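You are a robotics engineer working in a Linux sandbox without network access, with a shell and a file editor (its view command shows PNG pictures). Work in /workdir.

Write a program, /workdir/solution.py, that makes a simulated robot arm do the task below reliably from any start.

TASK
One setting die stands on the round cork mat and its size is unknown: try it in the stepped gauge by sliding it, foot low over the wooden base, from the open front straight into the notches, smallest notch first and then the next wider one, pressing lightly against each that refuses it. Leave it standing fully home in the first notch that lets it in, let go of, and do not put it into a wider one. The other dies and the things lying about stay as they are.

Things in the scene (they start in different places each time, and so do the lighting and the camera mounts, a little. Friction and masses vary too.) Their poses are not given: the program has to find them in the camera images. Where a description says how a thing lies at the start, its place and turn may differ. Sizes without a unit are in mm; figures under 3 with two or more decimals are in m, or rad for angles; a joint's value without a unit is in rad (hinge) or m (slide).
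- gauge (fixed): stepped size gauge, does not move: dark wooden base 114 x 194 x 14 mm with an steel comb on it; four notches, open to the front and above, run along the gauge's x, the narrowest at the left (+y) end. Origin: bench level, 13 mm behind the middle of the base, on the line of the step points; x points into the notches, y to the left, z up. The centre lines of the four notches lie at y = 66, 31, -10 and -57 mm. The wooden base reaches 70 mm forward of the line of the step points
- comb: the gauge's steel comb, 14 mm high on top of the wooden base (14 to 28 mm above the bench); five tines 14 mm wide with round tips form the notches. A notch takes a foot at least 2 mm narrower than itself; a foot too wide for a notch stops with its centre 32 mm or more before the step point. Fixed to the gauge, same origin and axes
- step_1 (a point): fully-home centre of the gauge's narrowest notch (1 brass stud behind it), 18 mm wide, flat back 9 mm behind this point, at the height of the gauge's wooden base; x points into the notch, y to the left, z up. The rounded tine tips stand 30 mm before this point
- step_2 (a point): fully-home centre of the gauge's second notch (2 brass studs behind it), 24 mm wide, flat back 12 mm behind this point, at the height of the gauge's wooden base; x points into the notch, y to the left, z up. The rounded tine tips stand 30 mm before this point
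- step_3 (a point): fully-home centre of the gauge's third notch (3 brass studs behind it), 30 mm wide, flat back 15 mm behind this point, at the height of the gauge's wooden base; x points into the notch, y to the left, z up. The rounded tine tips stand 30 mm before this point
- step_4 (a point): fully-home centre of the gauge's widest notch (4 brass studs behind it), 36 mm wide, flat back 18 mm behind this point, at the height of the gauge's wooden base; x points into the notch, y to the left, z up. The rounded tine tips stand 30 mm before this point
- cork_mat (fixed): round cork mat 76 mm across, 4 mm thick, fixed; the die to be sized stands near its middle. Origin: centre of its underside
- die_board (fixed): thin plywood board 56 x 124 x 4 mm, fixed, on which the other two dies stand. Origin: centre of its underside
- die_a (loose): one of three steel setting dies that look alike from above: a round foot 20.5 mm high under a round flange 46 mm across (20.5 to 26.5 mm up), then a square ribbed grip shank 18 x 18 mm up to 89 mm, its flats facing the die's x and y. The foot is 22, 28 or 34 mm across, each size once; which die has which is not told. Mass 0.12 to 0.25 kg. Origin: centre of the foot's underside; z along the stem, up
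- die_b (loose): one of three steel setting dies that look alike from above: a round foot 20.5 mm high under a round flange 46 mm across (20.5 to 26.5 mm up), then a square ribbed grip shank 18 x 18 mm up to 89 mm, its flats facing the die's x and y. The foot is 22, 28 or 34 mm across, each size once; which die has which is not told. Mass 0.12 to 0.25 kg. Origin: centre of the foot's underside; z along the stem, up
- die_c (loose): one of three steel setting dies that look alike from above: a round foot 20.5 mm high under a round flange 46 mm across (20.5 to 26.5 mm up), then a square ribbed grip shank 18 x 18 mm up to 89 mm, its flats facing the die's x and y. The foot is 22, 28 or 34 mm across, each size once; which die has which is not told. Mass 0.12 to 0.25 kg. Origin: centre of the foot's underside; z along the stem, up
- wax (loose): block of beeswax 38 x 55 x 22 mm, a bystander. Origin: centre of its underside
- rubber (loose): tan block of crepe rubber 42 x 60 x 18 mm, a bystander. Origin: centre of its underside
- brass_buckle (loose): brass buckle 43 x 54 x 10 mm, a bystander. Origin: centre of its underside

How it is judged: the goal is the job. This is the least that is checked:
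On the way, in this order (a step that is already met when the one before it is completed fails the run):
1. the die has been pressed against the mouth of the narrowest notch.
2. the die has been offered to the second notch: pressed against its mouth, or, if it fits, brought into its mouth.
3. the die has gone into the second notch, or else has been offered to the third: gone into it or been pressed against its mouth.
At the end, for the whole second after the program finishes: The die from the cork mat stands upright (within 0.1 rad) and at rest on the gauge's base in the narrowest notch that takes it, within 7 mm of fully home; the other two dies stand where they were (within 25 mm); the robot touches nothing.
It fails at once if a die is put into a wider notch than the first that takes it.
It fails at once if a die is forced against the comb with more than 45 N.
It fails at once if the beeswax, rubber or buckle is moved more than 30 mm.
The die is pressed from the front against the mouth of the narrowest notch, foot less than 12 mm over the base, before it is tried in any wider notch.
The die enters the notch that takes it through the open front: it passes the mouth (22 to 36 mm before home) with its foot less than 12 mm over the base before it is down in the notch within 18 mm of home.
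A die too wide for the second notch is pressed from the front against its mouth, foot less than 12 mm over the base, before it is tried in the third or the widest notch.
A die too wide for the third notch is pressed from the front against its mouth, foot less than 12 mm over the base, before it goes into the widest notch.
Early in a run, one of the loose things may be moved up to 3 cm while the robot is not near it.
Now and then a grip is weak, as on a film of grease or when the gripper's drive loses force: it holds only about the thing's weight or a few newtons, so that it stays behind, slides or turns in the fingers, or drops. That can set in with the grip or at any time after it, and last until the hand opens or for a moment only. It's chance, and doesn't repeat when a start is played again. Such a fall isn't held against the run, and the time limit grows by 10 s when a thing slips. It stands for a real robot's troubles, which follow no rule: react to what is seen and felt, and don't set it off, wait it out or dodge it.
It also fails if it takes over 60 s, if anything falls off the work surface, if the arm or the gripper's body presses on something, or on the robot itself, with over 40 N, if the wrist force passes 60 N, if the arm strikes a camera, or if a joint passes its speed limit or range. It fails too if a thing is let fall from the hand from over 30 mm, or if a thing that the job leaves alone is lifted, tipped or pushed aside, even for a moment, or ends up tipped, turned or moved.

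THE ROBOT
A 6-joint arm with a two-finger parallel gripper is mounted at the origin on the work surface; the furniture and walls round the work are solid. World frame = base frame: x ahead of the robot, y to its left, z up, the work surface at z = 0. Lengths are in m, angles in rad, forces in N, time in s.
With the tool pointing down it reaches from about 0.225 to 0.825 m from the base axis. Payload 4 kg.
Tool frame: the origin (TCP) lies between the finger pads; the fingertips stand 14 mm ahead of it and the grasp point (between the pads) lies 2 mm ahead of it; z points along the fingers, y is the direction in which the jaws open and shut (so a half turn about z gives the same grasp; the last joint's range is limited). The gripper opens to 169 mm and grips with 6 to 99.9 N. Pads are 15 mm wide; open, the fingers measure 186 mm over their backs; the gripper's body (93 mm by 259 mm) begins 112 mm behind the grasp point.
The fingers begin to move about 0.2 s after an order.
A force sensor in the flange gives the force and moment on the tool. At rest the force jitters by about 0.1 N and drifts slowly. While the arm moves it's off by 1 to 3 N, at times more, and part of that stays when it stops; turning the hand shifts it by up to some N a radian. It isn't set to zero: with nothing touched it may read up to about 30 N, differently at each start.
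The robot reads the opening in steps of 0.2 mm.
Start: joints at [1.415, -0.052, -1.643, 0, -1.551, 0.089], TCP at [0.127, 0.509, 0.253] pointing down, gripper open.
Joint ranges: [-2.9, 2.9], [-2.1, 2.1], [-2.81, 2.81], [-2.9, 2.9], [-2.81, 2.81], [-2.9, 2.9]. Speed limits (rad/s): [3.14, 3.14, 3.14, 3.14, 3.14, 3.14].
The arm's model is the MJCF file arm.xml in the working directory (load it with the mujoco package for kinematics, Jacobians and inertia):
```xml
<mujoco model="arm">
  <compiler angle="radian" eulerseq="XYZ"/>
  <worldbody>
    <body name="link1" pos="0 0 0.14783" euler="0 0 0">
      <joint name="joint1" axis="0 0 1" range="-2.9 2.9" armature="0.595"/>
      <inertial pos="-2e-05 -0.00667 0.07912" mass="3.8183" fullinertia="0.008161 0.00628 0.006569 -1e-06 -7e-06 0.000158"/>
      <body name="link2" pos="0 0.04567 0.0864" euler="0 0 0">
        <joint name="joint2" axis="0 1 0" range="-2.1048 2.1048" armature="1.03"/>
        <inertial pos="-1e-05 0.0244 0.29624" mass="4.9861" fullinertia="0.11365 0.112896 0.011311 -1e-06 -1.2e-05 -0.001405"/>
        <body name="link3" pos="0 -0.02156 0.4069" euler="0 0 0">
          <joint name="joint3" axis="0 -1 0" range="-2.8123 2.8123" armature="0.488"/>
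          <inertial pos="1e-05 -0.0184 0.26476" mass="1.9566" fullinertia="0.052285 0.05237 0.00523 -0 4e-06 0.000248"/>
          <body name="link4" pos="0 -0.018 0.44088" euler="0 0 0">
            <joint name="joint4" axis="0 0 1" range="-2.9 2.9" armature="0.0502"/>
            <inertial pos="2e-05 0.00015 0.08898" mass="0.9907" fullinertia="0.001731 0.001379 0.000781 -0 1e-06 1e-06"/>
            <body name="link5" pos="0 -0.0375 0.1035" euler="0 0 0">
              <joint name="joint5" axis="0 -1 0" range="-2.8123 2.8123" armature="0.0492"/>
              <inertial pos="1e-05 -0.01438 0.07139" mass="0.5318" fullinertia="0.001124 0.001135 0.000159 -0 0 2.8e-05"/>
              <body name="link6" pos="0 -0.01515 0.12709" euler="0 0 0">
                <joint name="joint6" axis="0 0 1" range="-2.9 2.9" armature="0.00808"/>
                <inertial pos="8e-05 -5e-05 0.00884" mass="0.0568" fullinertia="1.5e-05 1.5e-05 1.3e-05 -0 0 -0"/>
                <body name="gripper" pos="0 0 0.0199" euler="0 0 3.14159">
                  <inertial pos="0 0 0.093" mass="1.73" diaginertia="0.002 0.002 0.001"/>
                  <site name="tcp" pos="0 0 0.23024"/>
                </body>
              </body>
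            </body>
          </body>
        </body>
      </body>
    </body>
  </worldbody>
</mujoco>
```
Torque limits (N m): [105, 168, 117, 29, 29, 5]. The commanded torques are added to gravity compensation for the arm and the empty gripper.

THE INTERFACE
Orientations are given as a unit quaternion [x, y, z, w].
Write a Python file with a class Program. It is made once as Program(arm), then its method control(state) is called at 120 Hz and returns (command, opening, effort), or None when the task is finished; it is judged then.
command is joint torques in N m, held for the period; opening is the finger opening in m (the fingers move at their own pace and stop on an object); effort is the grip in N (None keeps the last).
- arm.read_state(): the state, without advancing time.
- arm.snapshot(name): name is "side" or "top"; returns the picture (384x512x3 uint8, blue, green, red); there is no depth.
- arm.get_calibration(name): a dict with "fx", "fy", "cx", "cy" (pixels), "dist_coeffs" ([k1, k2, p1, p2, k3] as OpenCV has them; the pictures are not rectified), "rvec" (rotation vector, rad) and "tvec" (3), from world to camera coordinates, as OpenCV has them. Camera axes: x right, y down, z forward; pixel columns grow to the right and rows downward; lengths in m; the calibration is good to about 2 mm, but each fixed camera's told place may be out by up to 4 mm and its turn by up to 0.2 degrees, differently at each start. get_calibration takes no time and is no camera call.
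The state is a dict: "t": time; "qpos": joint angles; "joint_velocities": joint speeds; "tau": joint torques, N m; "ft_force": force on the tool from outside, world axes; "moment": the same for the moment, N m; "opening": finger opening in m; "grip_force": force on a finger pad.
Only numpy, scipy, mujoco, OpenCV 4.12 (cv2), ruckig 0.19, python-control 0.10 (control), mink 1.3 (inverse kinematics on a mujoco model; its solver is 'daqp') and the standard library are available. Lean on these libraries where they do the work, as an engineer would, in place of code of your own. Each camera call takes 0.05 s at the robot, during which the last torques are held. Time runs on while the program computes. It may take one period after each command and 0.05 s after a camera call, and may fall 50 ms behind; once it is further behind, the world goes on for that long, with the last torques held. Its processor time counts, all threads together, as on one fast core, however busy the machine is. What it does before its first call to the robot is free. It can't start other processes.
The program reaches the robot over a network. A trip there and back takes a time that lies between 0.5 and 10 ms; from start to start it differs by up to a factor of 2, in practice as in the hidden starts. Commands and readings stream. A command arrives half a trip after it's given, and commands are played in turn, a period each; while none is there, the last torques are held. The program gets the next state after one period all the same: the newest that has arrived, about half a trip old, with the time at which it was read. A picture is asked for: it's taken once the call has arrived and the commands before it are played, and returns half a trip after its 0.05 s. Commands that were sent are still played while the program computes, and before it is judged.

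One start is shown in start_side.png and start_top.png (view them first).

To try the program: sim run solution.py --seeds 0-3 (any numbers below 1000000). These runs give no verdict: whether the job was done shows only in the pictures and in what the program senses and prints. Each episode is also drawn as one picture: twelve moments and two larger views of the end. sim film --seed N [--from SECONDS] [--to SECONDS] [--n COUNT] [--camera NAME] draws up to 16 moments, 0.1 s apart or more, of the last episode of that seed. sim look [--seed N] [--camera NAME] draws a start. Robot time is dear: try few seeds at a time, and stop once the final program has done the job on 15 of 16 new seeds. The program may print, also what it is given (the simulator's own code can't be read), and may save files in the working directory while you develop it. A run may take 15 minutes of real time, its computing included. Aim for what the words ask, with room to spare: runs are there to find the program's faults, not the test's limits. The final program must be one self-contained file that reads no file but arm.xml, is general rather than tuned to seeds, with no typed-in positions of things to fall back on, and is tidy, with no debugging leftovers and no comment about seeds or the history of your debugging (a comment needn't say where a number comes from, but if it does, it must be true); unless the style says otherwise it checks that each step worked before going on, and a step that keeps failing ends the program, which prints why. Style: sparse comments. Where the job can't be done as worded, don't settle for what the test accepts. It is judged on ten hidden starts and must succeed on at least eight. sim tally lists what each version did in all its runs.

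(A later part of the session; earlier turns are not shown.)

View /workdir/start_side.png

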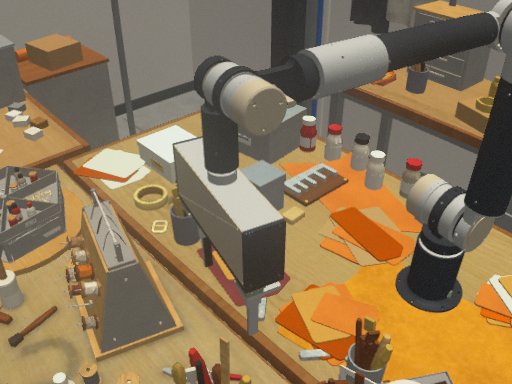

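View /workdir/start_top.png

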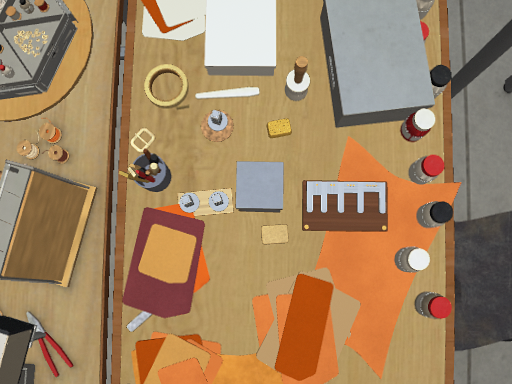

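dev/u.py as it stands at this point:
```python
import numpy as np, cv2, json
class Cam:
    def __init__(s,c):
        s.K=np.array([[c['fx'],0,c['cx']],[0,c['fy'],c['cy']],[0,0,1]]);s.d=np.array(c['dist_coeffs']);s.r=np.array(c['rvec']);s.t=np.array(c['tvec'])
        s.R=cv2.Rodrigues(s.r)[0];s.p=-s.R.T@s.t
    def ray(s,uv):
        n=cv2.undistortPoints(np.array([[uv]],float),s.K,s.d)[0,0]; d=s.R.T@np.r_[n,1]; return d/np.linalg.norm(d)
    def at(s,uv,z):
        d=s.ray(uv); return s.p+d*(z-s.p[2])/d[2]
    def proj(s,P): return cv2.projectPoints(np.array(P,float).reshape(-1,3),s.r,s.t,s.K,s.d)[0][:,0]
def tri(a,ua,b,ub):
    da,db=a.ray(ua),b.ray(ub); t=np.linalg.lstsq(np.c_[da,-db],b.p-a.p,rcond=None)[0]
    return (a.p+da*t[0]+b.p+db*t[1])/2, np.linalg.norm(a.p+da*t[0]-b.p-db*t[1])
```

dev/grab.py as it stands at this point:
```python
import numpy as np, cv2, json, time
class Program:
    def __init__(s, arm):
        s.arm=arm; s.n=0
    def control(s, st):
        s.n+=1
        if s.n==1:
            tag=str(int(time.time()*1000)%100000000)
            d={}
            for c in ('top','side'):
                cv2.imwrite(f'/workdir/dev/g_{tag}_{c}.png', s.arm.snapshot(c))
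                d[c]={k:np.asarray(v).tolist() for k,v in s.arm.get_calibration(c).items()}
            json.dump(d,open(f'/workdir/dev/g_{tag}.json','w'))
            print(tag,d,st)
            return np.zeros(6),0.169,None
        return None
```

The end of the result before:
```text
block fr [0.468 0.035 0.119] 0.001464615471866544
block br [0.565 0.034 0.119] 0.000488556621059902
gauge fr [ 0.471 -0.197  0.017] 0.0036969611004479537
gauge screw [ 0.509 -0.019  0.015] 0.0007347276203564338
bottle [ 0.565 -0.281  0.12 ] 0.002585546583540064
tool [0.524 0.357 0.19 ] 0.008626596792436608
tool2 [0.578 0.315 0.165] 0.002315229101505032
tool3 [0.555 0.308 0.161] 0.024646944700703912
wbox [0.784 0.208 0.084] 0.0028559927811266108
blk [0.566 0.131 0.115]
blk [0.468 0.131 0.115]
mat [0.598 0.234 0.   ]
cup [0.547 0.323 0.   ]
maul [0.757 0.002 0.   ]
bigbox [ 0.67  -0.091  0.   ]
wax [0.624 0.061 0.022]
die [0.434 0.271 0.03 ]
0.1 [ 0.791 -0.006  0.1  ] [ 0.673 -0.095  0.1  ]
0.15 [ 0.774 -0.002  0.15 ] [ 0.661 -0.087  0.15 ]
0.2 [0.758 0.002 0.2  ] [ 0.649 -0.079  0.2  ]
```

```bash
cd /workdir; cat > dev/probe.py <<'E'
import numpy as np, cv2, json, mujoco, mink, ruckig, pickle, os
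DT=1/120
def tool_R(yaw):
    y=np.array([np.cos(yaw),np.sin(yaw),0]); z=np.array([0,0,-1.])
    return np.column_stack([np.cross(y,z),y,z])
class Program:
    def __init__(s, arm):
        s.arm=arm; s.m=mujoco.MjModel.from_xml_path('arm.xml'); s.m.opt.gravity[:]=0
        s.d=mujoco.MjData(s.m); s.cfg=mink.Configuration(s.m)
        s.task=mink.FrameTask('tcp','site',1.,1.); s.gen=None; s.log=[]; s.I=np.zeros(6); s.open=0.169; s.pics=[]
    def control(s, st):
        s.st=st
        s.d.qpos[:]=st['qpos']; s.d.qvel[:]=st['joint_velocities']; mujoco.mj_forward(s.m,s.d)
        if s.gen is None:
            s.qd=st['qpos'].copy(); s.vd=np.zeros(6); s.cfg.update(s.qd)
            R=s.d.site_xmat[0].reshape(3,3); s.R0=R.copy(); print(R)
            s.x=np.r_[s.d.site_xpos[0],np.arctan2(R[1,1],R[0,1])]; s.blend=0; s.gen=s.run()
        try: next(s.gen)
        except StopIteration:
            pickle.dump((s.log,s.pics,{c:s.arm.get_calibration(c) for c in('top','side')}),open(f'/workdir/dev/p_{os.urandom(2).hex()}.pkl','wb')); return None
        s.blend=min(1,s.blend+DT); b=s.blend**3*(10-15*s.blend+6*s.blend**2)
        R=mink.SO3.from_matrix(tool_R(s.x[3])); tilt=mink.SO3.from_matrix(s.R0@tool_R(np.arctan2(s.R0[1,1],s.R0[0,1])).T).log()
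        R=mink.SO3.exp(tilt*(1-b))@R
        s.task.set_target(mink.SE3.from_rotation_and_translation(R,s.x[:3]))
        for _ in range(2): s.cfg.integrate_inplace(mink.solve_ik(s.cfg,[s.task],1.,'daqp',1e-9),1.)
        q=s.cfg.q.copy(); v=(q-s.qd)/DT; a=np.clip((v-s.vd)/DT,-15,15); s.qd=q; s.vd=v
        M=np.zeros((6,6)); mujoco.mj_fullM(s.m,s.d,M) if False else None
        for i in range(6):
            e=np.zeros(6); e[i]=1; mujoco.mj_mulM(s.m,s.d,M[i],e)
        e=q-st['qpos']; w=20
        s.I+=M@e*w*w*4*DT
        tau=M@(a+w*w*e+1.7*w*(v-st['joint_velocities']))+s.d.qfrc_bias+s.I
        s.log.append(dict(st,qd=q,vd=v,ad=a,cmd=tau,x=s.x.copy(),p=s.d.site_xpos[0].copy(),M=M,bias=s.d.qfrc_bias.copy()))
        return tau,s.open,40
    def move(s,x,v=0.4,acc=1.):
        i=ruckig.InputParameter(4); i.current_position=list(s.x); i.target_position=list(x)
        i.max_velocity=[v,v,v,1.5]; i.max_acceleration=[acc]*3+[4]; i.max_jerk=[acc*8]*3+[30]; i.synchronization=ruckig.Synchronization.Phase
        tr=ruckig.Trajectory(4); ruckig.Ruckig(4).calculate(i,tr)
        for t in np.arange(DT,tr.duration+DT,DT):
            s.x=np.array(tr.at_time(min(t,tr.duration))[0]); yield
    def wait(s,T):
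        for _ in range(int(T/DT)): yield
    def snap(s):
        for c in('top','side'):
            s.pics.append((c,s.st['t'],s.arm.snapshot(c))); yield from s.wait(.1)
    def run(s):
        yield from s.snap(); y0=round(s.x[3]/np.pi)*np.pi
        s.open=0.05
        yield from s.move([0.33,0.2,0.26,y0]); yield from s.wait(.4); yield from s.snap()
        yield from s.move([0.40,0.0,0.26,y0]); yield from s.wait(.4); yield from s.snap()
        yield from s.move([0.6,0.2,0.22,y0]); yield from s.wait(.4); yield from s.snap()
        yield from s.move([0.6,0.2,0.2,y0+1.4]); yield from s.wait(.4)
        yield from s.move([0.62,0.0,0.2,y0+1.4],.1,.5); yield from s.wait(.4); yield from s.snap()
        yield from s.move([0.5,-0.05,0.2,y0],.1,.5); yield from s.wait(.4)
        yield from s.move([0.53,-0.05,0.2,y0],.02,.5); yield from s.wait(.4)
        yield from s.move([0.53,-0.05,0.17,y0],.02,.5); yield from s.wait(.4);yield from s.snap()
E
sim run dev/probe.py --seeds 0; ls dev
```

```text
seed 0: ran (18.38 s, 0.11 s of it while the program computed)
  peaks (forces smoothed over 0.04 s; joint_speed as a share of its limit): {'wrist_N': 3.34, 'joint_speed': 0.54}
  printed:
    [[ 0.24272125  0.97008783 -0.00399928]
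     [ 0.97008942 -0.24273279 -0.00270322]
     [-0.00359312 -0.00322353 -0.99998835]]
seed 0 drawn, picture: /workdir/pics/film_7_0.png
1 run
g_21586847.json
g_21586847_side.png
g_21586847_top.png
g_21586849.json
g_21586849_side.png
g_21586849_top.png
g_21589645.json
g_21589645_side.png
g_21589645_top.png
g_21589809.json
g_21589809_side.png
g_21589809_top.png
grab.py
m.png
p_be9c.pkl
probe.py
u.py
z.png
z2.png
```

```bash
cd /workdir; python -c "import matplotlib; print(matplotlib.__version__)"; cat > dev/plot.py <<'E'
import numpy as np, cv2
def plot(t,rows,fn,W=1500,H=170):
    out=[]
    cols=[(0,0,220),(0,150,0),(220,0,0),(0,160,200),(200,0,200),(150,150,0)]
    for name,Y in rows:
        Y=np.asarray(Y,float).reshape(len(t),-1); im=np.full((H,W,3),255,np.uint8); lo,hi=np.nanmin(Y),np.nanmax(Y)+1e-9
        X=(t-t[0])/(t[-1]-t[0])*(W-1); step=1 if t[-1]-t[0]>5 else .2
        for k in np.arange(np.ceil(t[0]),t[-1],step):
            x=int((k-t[0])/(t[-1]-t[0])*W); cv2.line(im,(x,0),(x,H),(225,)*3); cv2.putText(im,f'{k:.3g}',(x,H-3),0,.35,(0,0,0))
        y0=int((hi)/(hi-lo)*(H-1)); cv2.line(im,(0,y0),(W,y0),(180,)*3)
        for j in range(Y.shape[1]): cv2.polylines(im,[np.c_[X,(hi-Y[:,j])/(hi-lo)*(H-1)].astype(np.int32)],False,cols[j%6])
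        cv2.putText(im,f'{name} [{lo:.4g},{hi:.4g}]',(5,14),0,.5,(0,0,0)); im[-1]=0; out.append(im)
    cv2.imwrite(fn,np.vstack(out))
E
python -c "
import sys,pickle; sys.path.insert(0,'dev')
from plot import *
log,pics,cal=pickle.load(open('dev/p_be9c.pkl','rb'))
g=lambda k:np.array([l[k] for l in log]); t=g('t')
plot(t,[('perr mm',1e3*(g('p')-g('x')[:,:3])),('qerr',g('qpos')-g('qd')),('vel',g('joint_velocities')),('cmd-model',g('cmd')-g('bias')-np.einsum('nij,nj->ni',g('M'),g('ad'))),('F',g('ft_force')-g('ft_force')[0]),('M',g('moment')-g('moment')[0]),('open',g('opening'))],'dev/z.png')
print(np.round(np.diff(t)[:60],4)); print(np.diag(g('M')[-1]))
ims=[p[2] for p in pics]; cv2.imwrite('dev/m.png',np.vstack([np.hstack(ims[i*4:i*4+4]) for i in range(3)]))
"
```

View /workdir/dev/z.png

View /workdir/dev/m.png

```text
3.11.2
[0.0583 0.0084 0.0083 0.0083 0.0084 0.0083 0.0083 0.0084 0.0083 0.0083
 0.0084 0.0083 0.0667 0.0083 0.0083 0.0084 0.0083 0.0083 0.0084 0.0083
 0.0083 0.0084 0.0083 0.0083 0.0084 0.0083 0.0083 0.0084 0.0083 0.0083
 0.0084 0.0083 0.0083 0.0084 0.0083 0.0083 0.0084 0.0083 0.0083 0.0084
 0.0083 0.0083 0.0084 0.0083 0.0083 0.0084 0.0083 0.0083 0.0084 0.0083
 0.0083 0.0084 0.0083 0.0083 0.0084 0.0083 0.0083 0.0084 0.0083 0.0083]
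[1.739498   3.07614104 1.83731536 0.16076425 0.15574952 0.009093  ]
```

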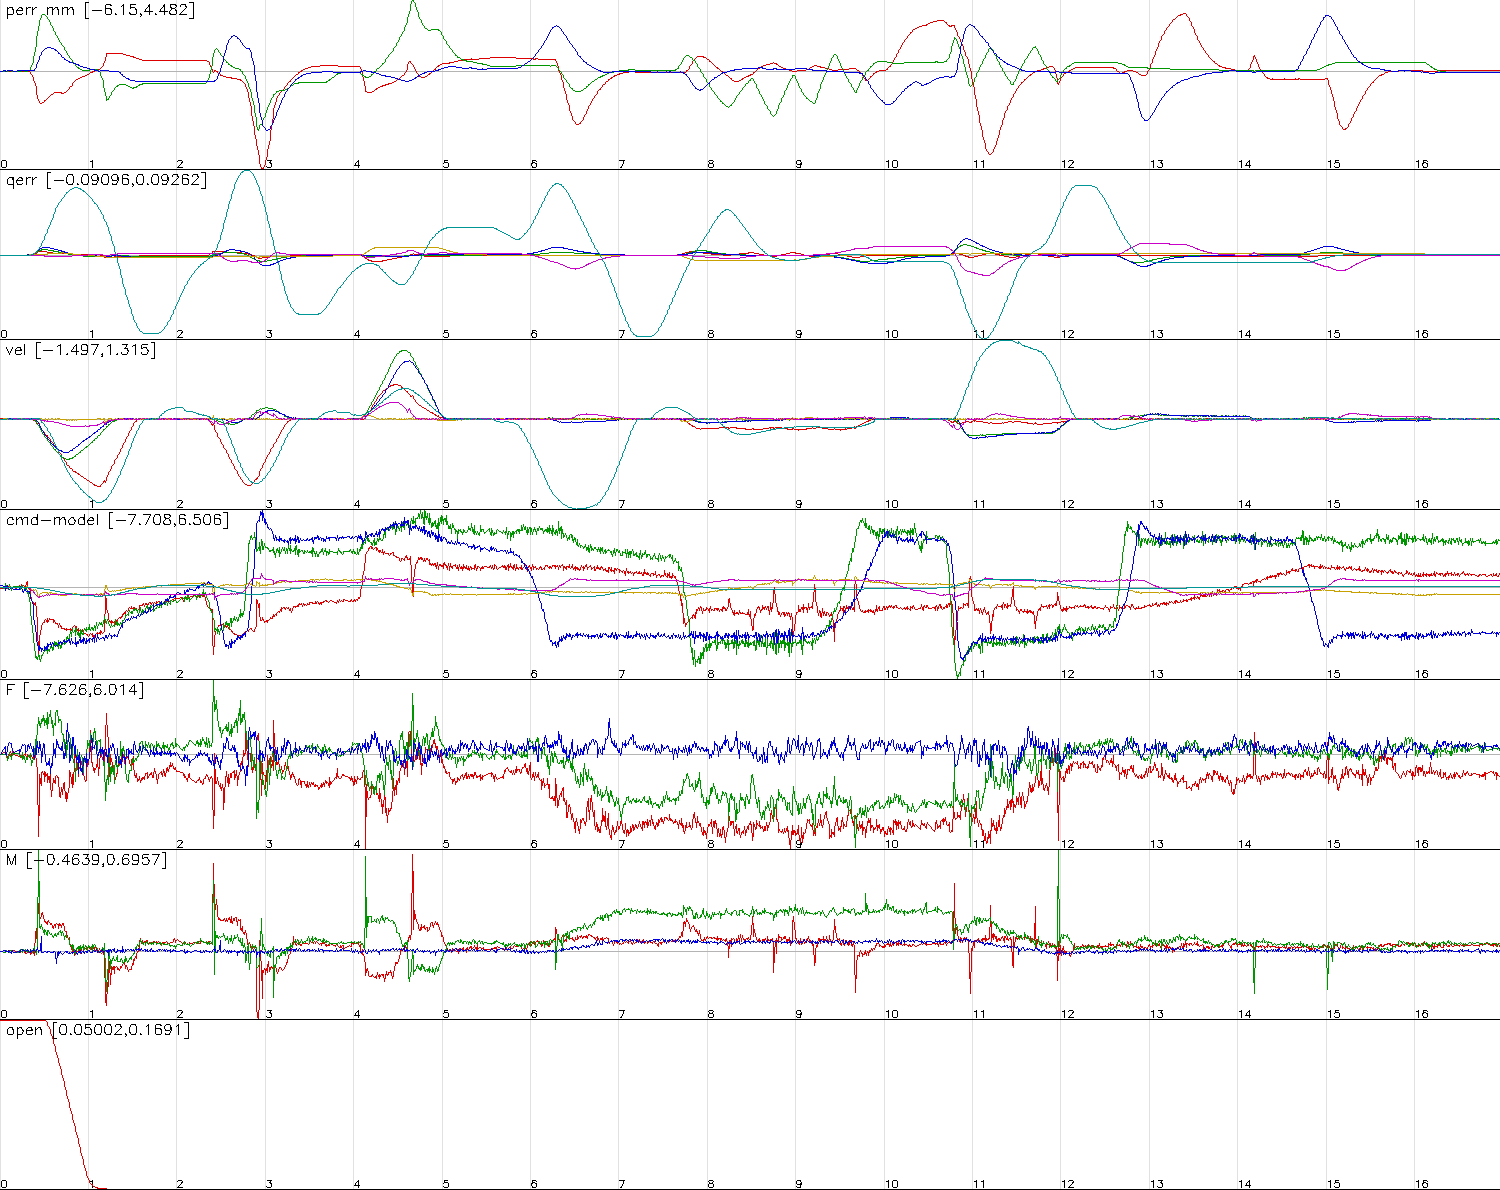

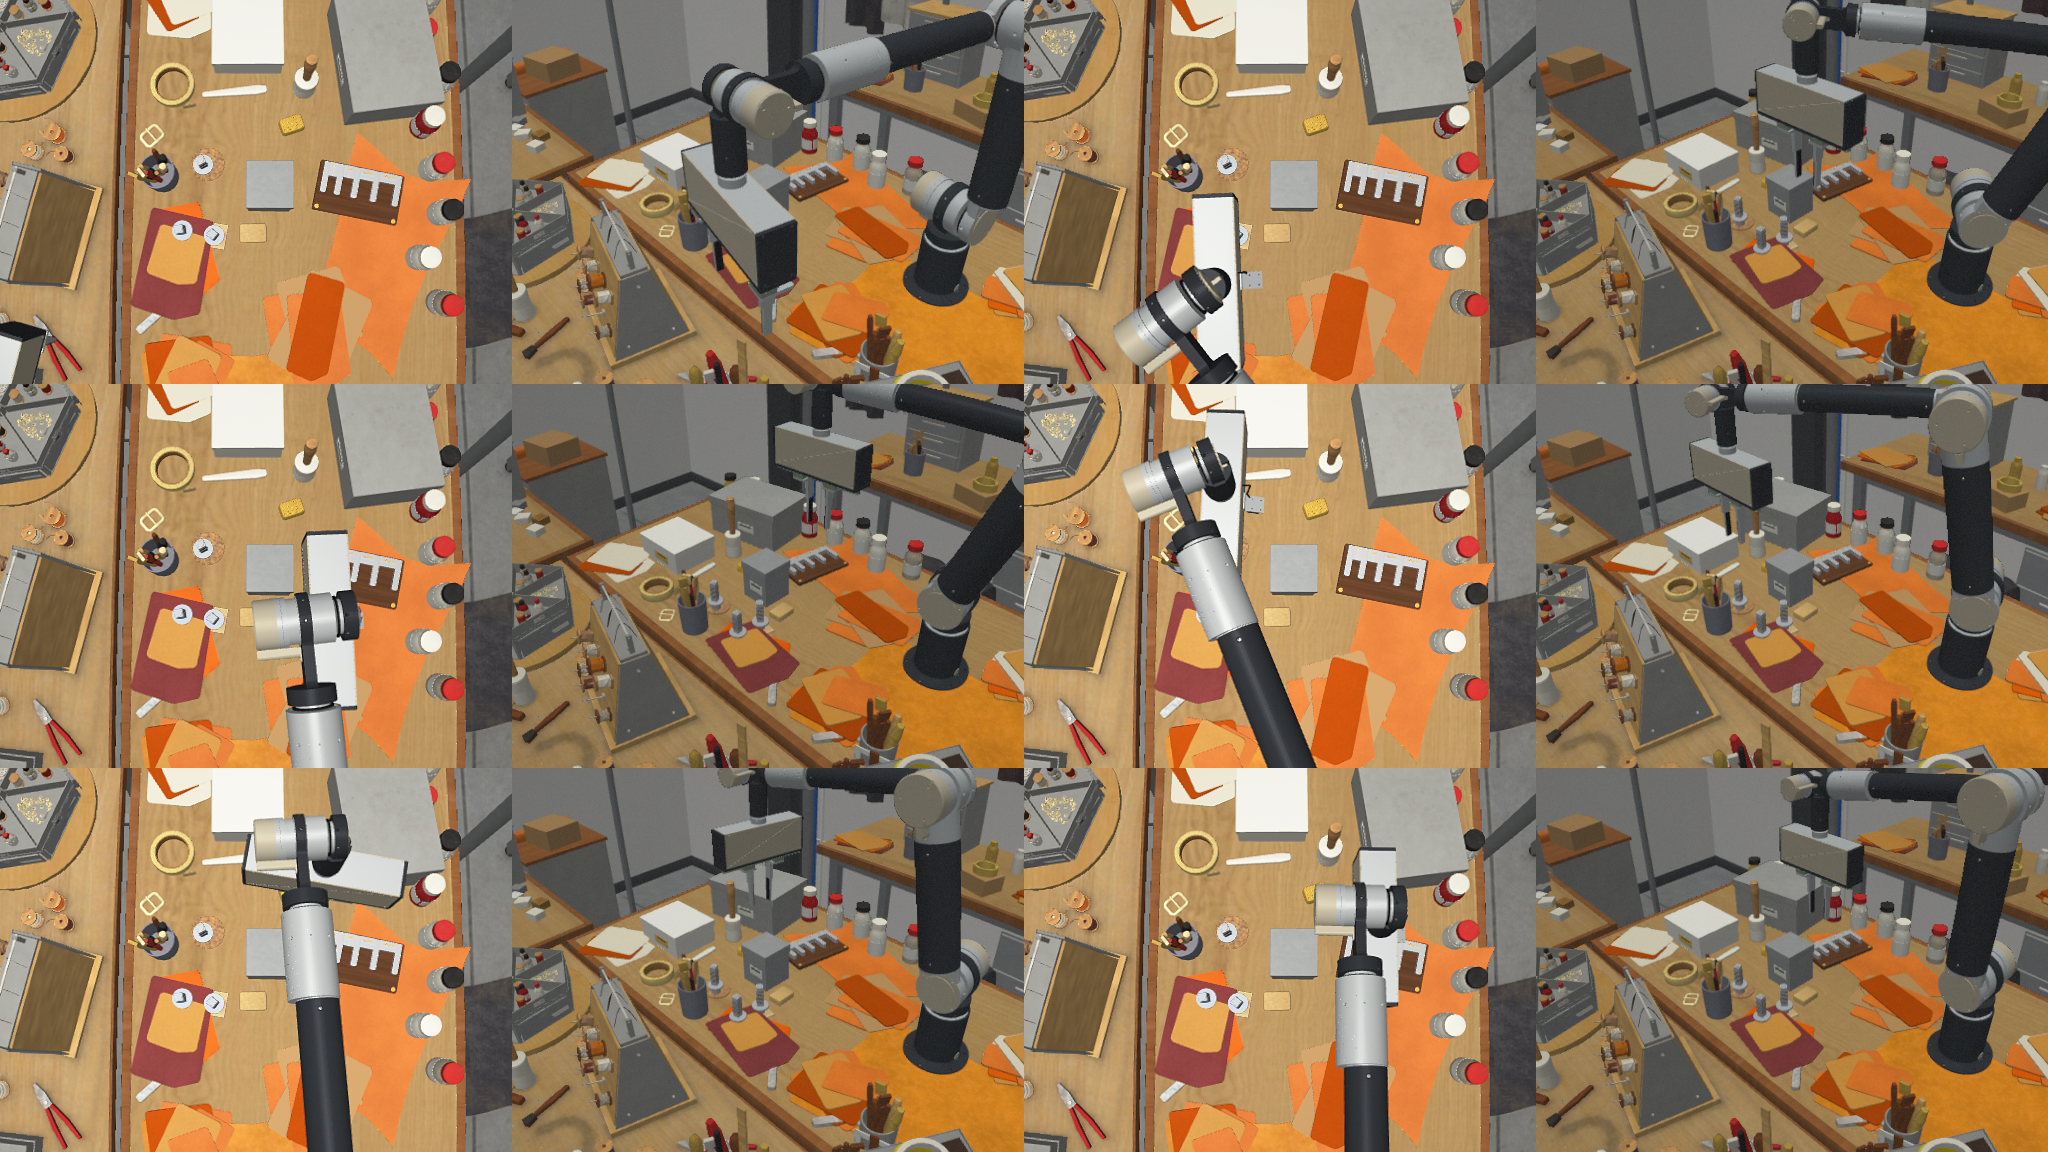

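```bash
cd /workdir; cat > dev/a1.py <<'E'
import sys,pickle; sys.path.insert(0,'dev')
import numpy as np,cv2, mujoco
import matplotlib; matplotlib.use('Agg'); import matplotlib.pyplot as P
log,pics,cal=pickle.load(open('dev/p_be9c.pkl','rb'))
g=lambda k:np.array([l[k] for l in log]); t=g('t')
m=mujoco.MjModel.from_xml_path('arm.xml'); d=mujoco.MjData(m)
G=[]
for q in g('qpos'):
    d.qpos[:]=q; mujoco.mj_forward(m,d); G.append(d.qfrc_bias.copy())
G=np.array(G); v=g('joint_velocities'); cmd=g('cmd'); tau=g('tau')-G
from scipy.signal import savgol_filter as sg
a=sg(v,11,2,deriv=1,axis=0,delta=1/120); fr=sg(np.roll(cmd,2,0),11,2,axis=0)-g('bias')-np.einsum('nij,nj->ni',g('M'),a)
f,ax=P.subplots(4,3,figsize=(18,14)); ax=ax.ravel()
for j in range(6): ax[j].plot(v[:,j],fr[:,j],'.',ms=2); ax[j].grid()
k=(t>7.5)&(t<9.8)
ax[6].plot(t[k],g('ad')[k]); ax[7].plot(t[k],v[k,0],t[k],g('vd')[k,0],t[k],np.gradient(g('qpos')[:,0],t)[k]); ax[8].plot(t[k],cmd[k,0],t[k],tau[k,0])
k=(t>2.3)&(t<2.6); ax[9].plot(t[k],cmd[k,0],'.-',t[k],tau[k,0],'.-')
ax[10].plot(t,tau[:,1]-cmd[:,1],t,tau[:,2]-cmd[:,2]); ax[11].plot(t,g('ft_force')[:,2])
P.tight_layout();P.savefig('dev/z.png',dpi=85)
for l in range(5): print(l,[round(np.corrcoef(np.diff(np.roll(cmd[:,j],l))[9:],np.diff(tau[:,j])[9:])[0,1],2) for j in range(6)])
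z=lambda im,x,y:cv2.resize(im[y:y+150,x:x+150],None,fx=5,fy=5,interpolation=cv2.INTER_CUBIC)
cv2.imwrite('dev/m.png',np.vstack([np.hstack([z(pics[3][2],200,90),z(pics[9][2],170,50)]),np.hstack([z(pics[5][2],130,120),z(pics[2][2],130,180)])]))
E
python dev/a1.py
```

View /workdir/dev/z.png

View /workdir/dev/m.png

```text
0 [np.float64(0.55), np.float64(-0.31), np.float64(-0.3), np.float64(0.21), np.float64(0.56), np.float64(0.13)]
1 [np.float64(0.32), np.float64(0.86), np.float64(0.85), np.float64(0.82), np.float64(0.3), np.float64(0.08)]
2 [np.float64(-0.12), np.float64(-0.22), np.float64(-0.2), np.float64(-0.1), np.float64(0.04), np.float64(0.08)]
3 [np.float64(-0.01), np.float64(0.34), np.float64(0.32), np.float64(0.03), np.float64(0.18), np.float64(0.08)]
4 [np.float64(-0.01), np.float64(0.01), np.float64(0.07), np.float64(-0.06), np.float64(0.08), np.float64(0.08)]
```

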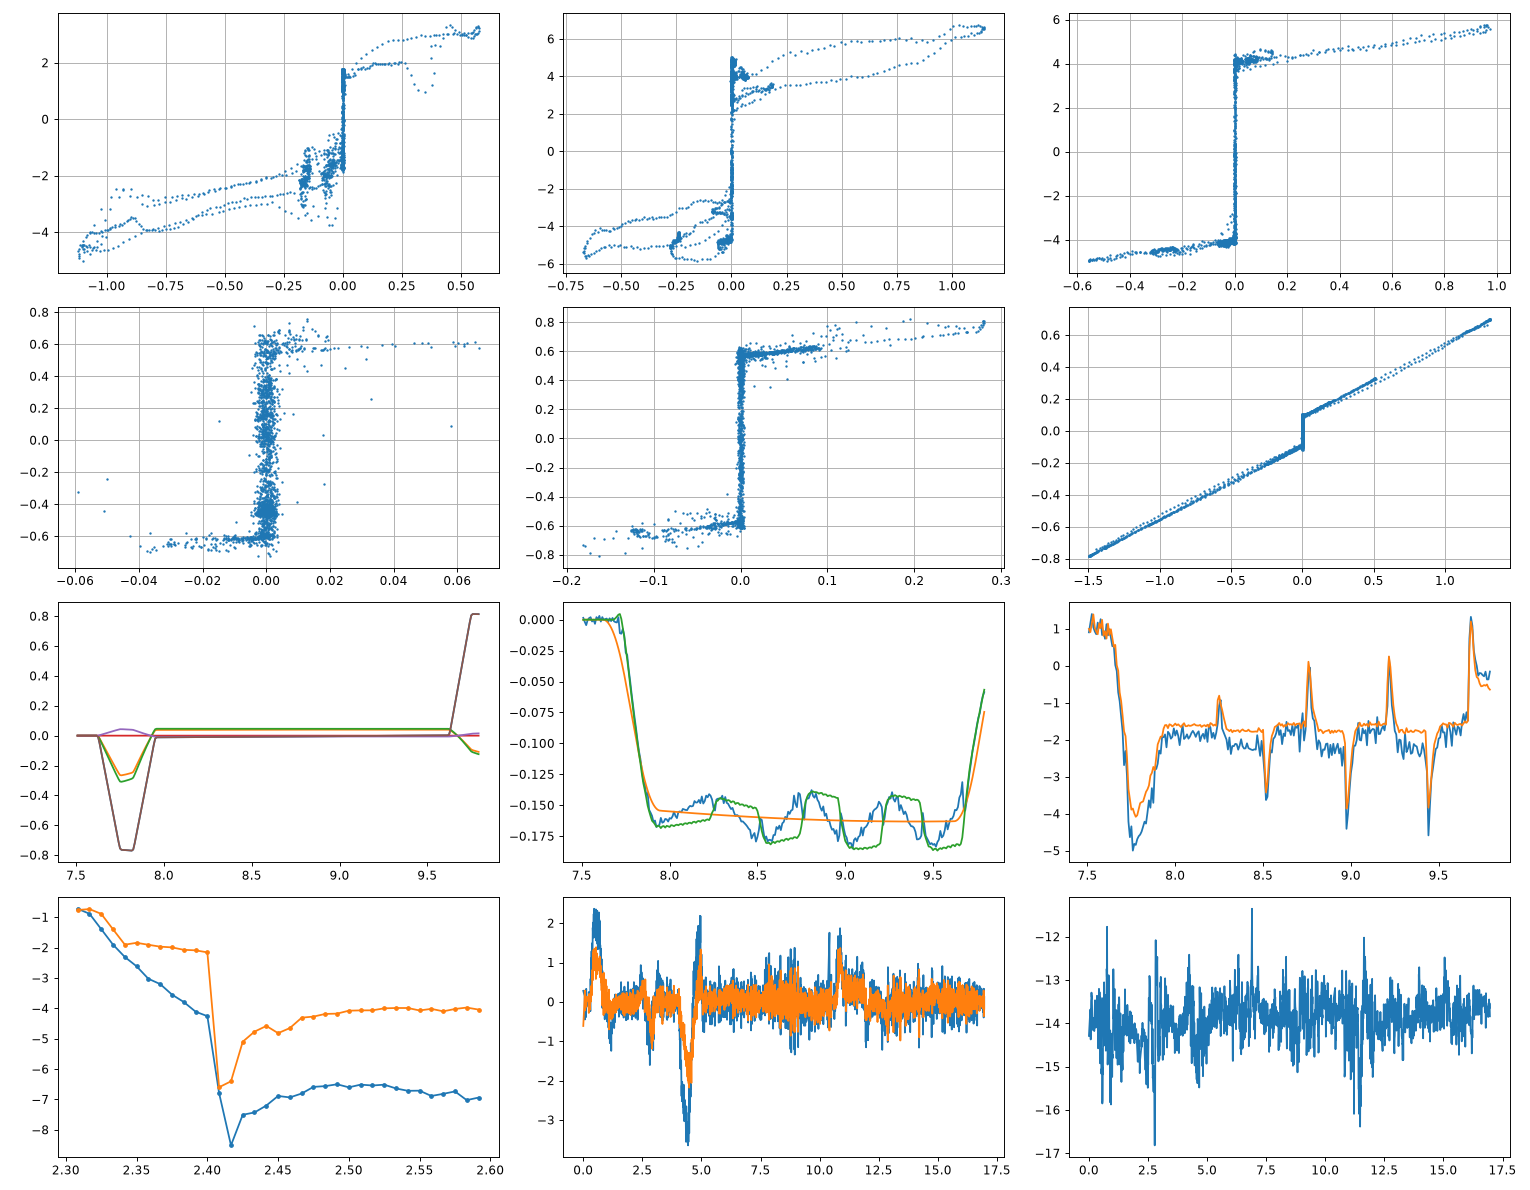

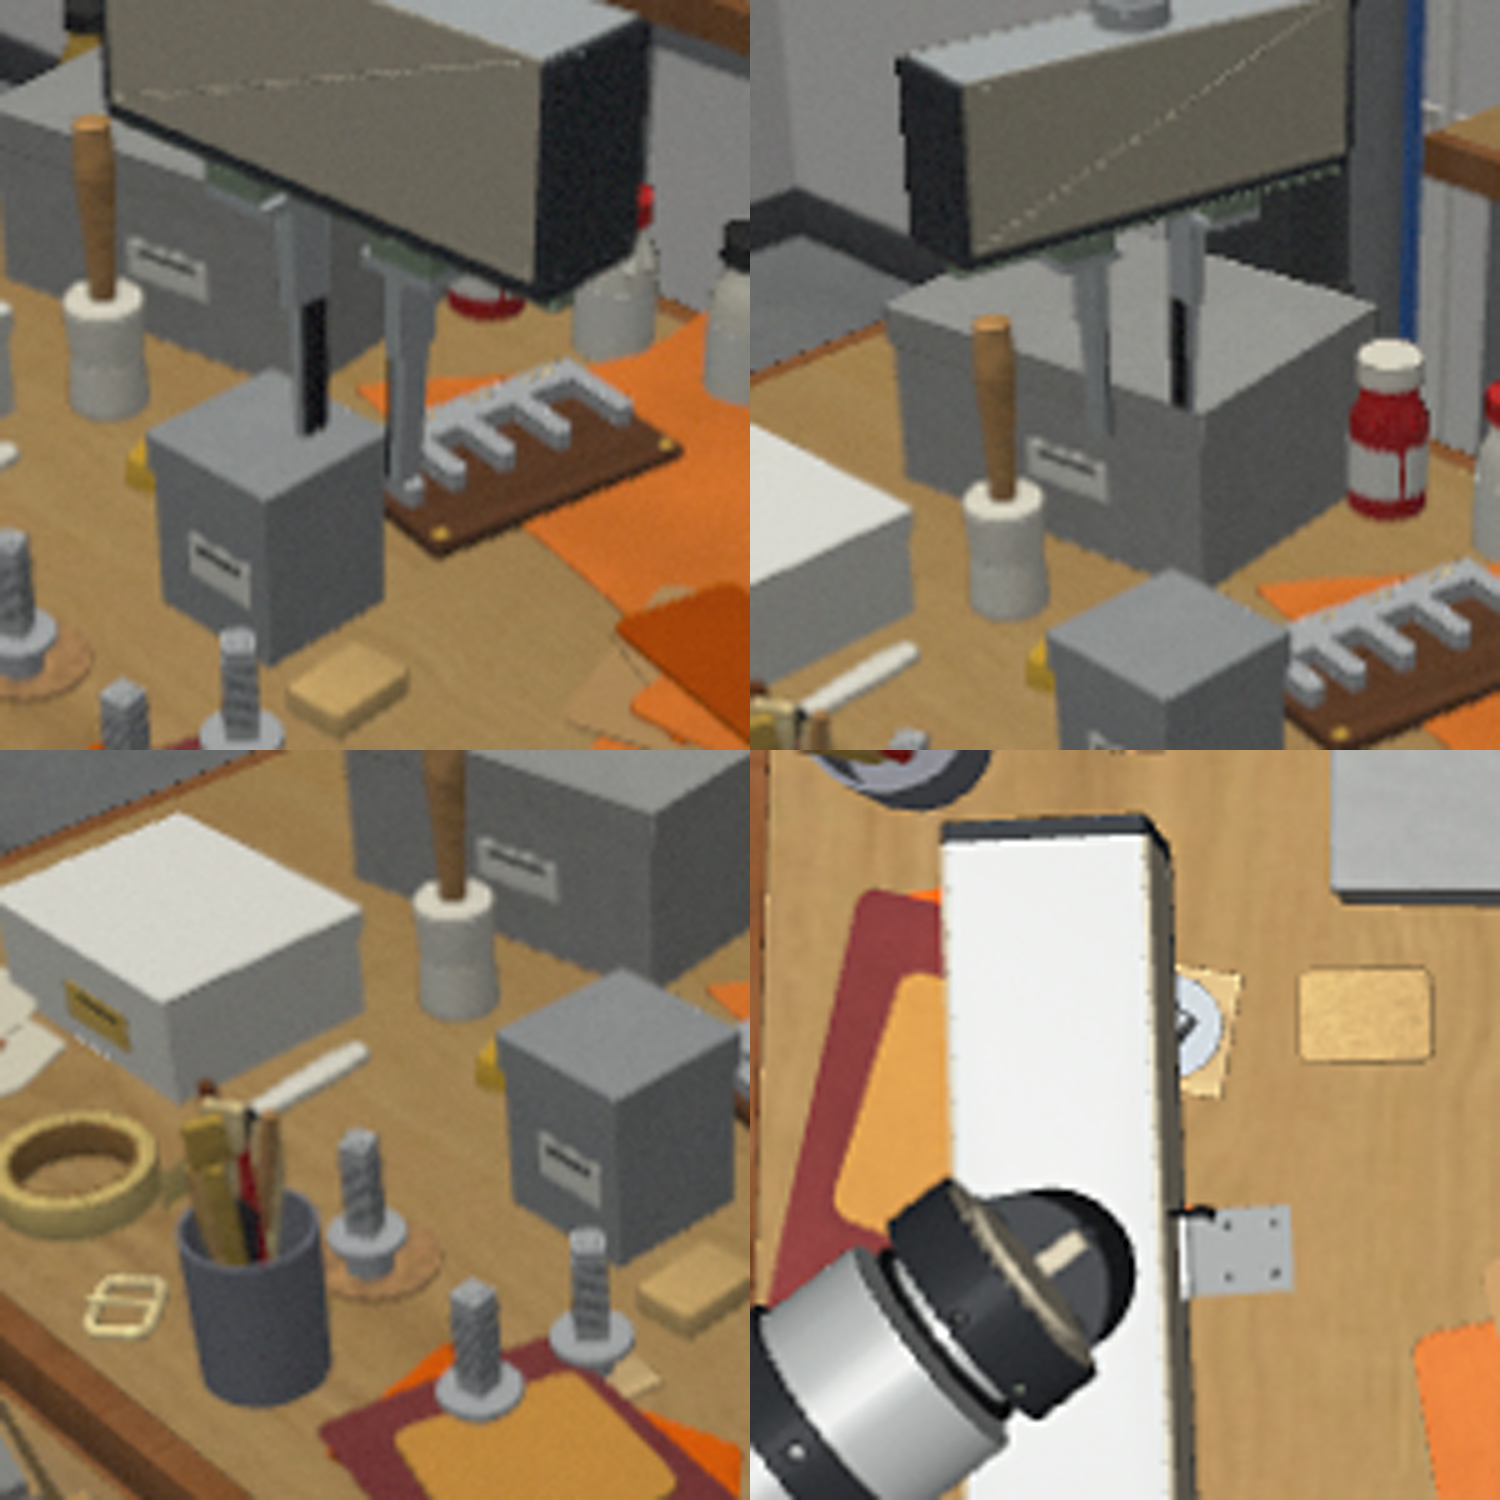

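```bash
cd /workdir; rm dev/g_21586847*; sed -i 's/tag=str.*/tag=__import__("os").urandom(3).hex()/; s/print(tag,d,st)/print(tag)/' dev/grab.py; sim run dev/grab.py --seeds 6-17 | grep -A1 printed | grep -v -e printed -e '--' | xargs; for g in egl osmesa; do MUJOCO_GL=$g python -c "
import mujoco
m=mujoco.MjModel.from_xml_path('arm.xml'); r=mujoco.Renderer(m); print('ok')" 2>&1 | tail -1; done
python -c "
import sys,pickle,glob; sys.path.insert(0,'dev')
from u import *
log,pics,cal=pickle.load(open('dev/p_be9c.pkl','rb'))
print(min(l['qpos'][5] for l in log), log[0]['qpos'],log[0]['x'],log[-1]['qpos'],log[-1]['x'])
a=Cam(cal['top']);b=Cam(cal['side'])
print('maul',tri(a,(310.5,58),b,(200+92/5,90+122/5)))
ims=[]
for f in sorted(glob.glob('dev/g_*.json')):
    c=Cam(json.load(open(f))['top']); im=cv2.imread(f[:-5]+'_top.png')
    X,Y=np.meshgrid(np.arange(.8,.36,-.0013),np.arange(.4,-.25,-.0013),indexing='ij')
    uv=c.proj(np.c_[X.ravel(),Y.ravel(),0*X.ravel()+.02]).reshape(*X.shape,2).astype('f4')
    ims.append(cv2.remap(im,uv,None,cv2.INTER_CUBIC))
ims.append(ims[0]*0)
cv2.imwrite('dev/m.png',np.vstack([np.hstack(ims[i*4:i*4+4]) for i in range(4)]))
"
```

View /workdir/dev/m.png

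```text
ca7d29 52412d ad95bd 8c5059 3e7bc4 42b9fa 3b83fd 4fd89a 4b7f3f cb67f6 ee6c94 80eb5d
AttributeError: 'NoneType' object has no attribute 'eglQueryString'
AttributeError: 'NoneType' object has no attribute 'glGetError'
-2.9029034803052847 [ 1.41435063 -0.0499841  -1.64536162  0.00353006 -1.54950862  0.08865342] [ 0.12608764  0.50921191  0.24983024 -0.2451832 ] [-6.46730378e-03 -1.45102421e-02 -1.75873232e+00 -2.95049547e-04
 -1.39729347e+00 -1.57623629e+00] [ 5.30000000e-01 -5.00000000e-02  1.70000000e-01 -2.13821177e-49]
maul (array([ 0.76665792, -0.00210055,  0.19089316]), np.float64(0.0063245953543806036))
```

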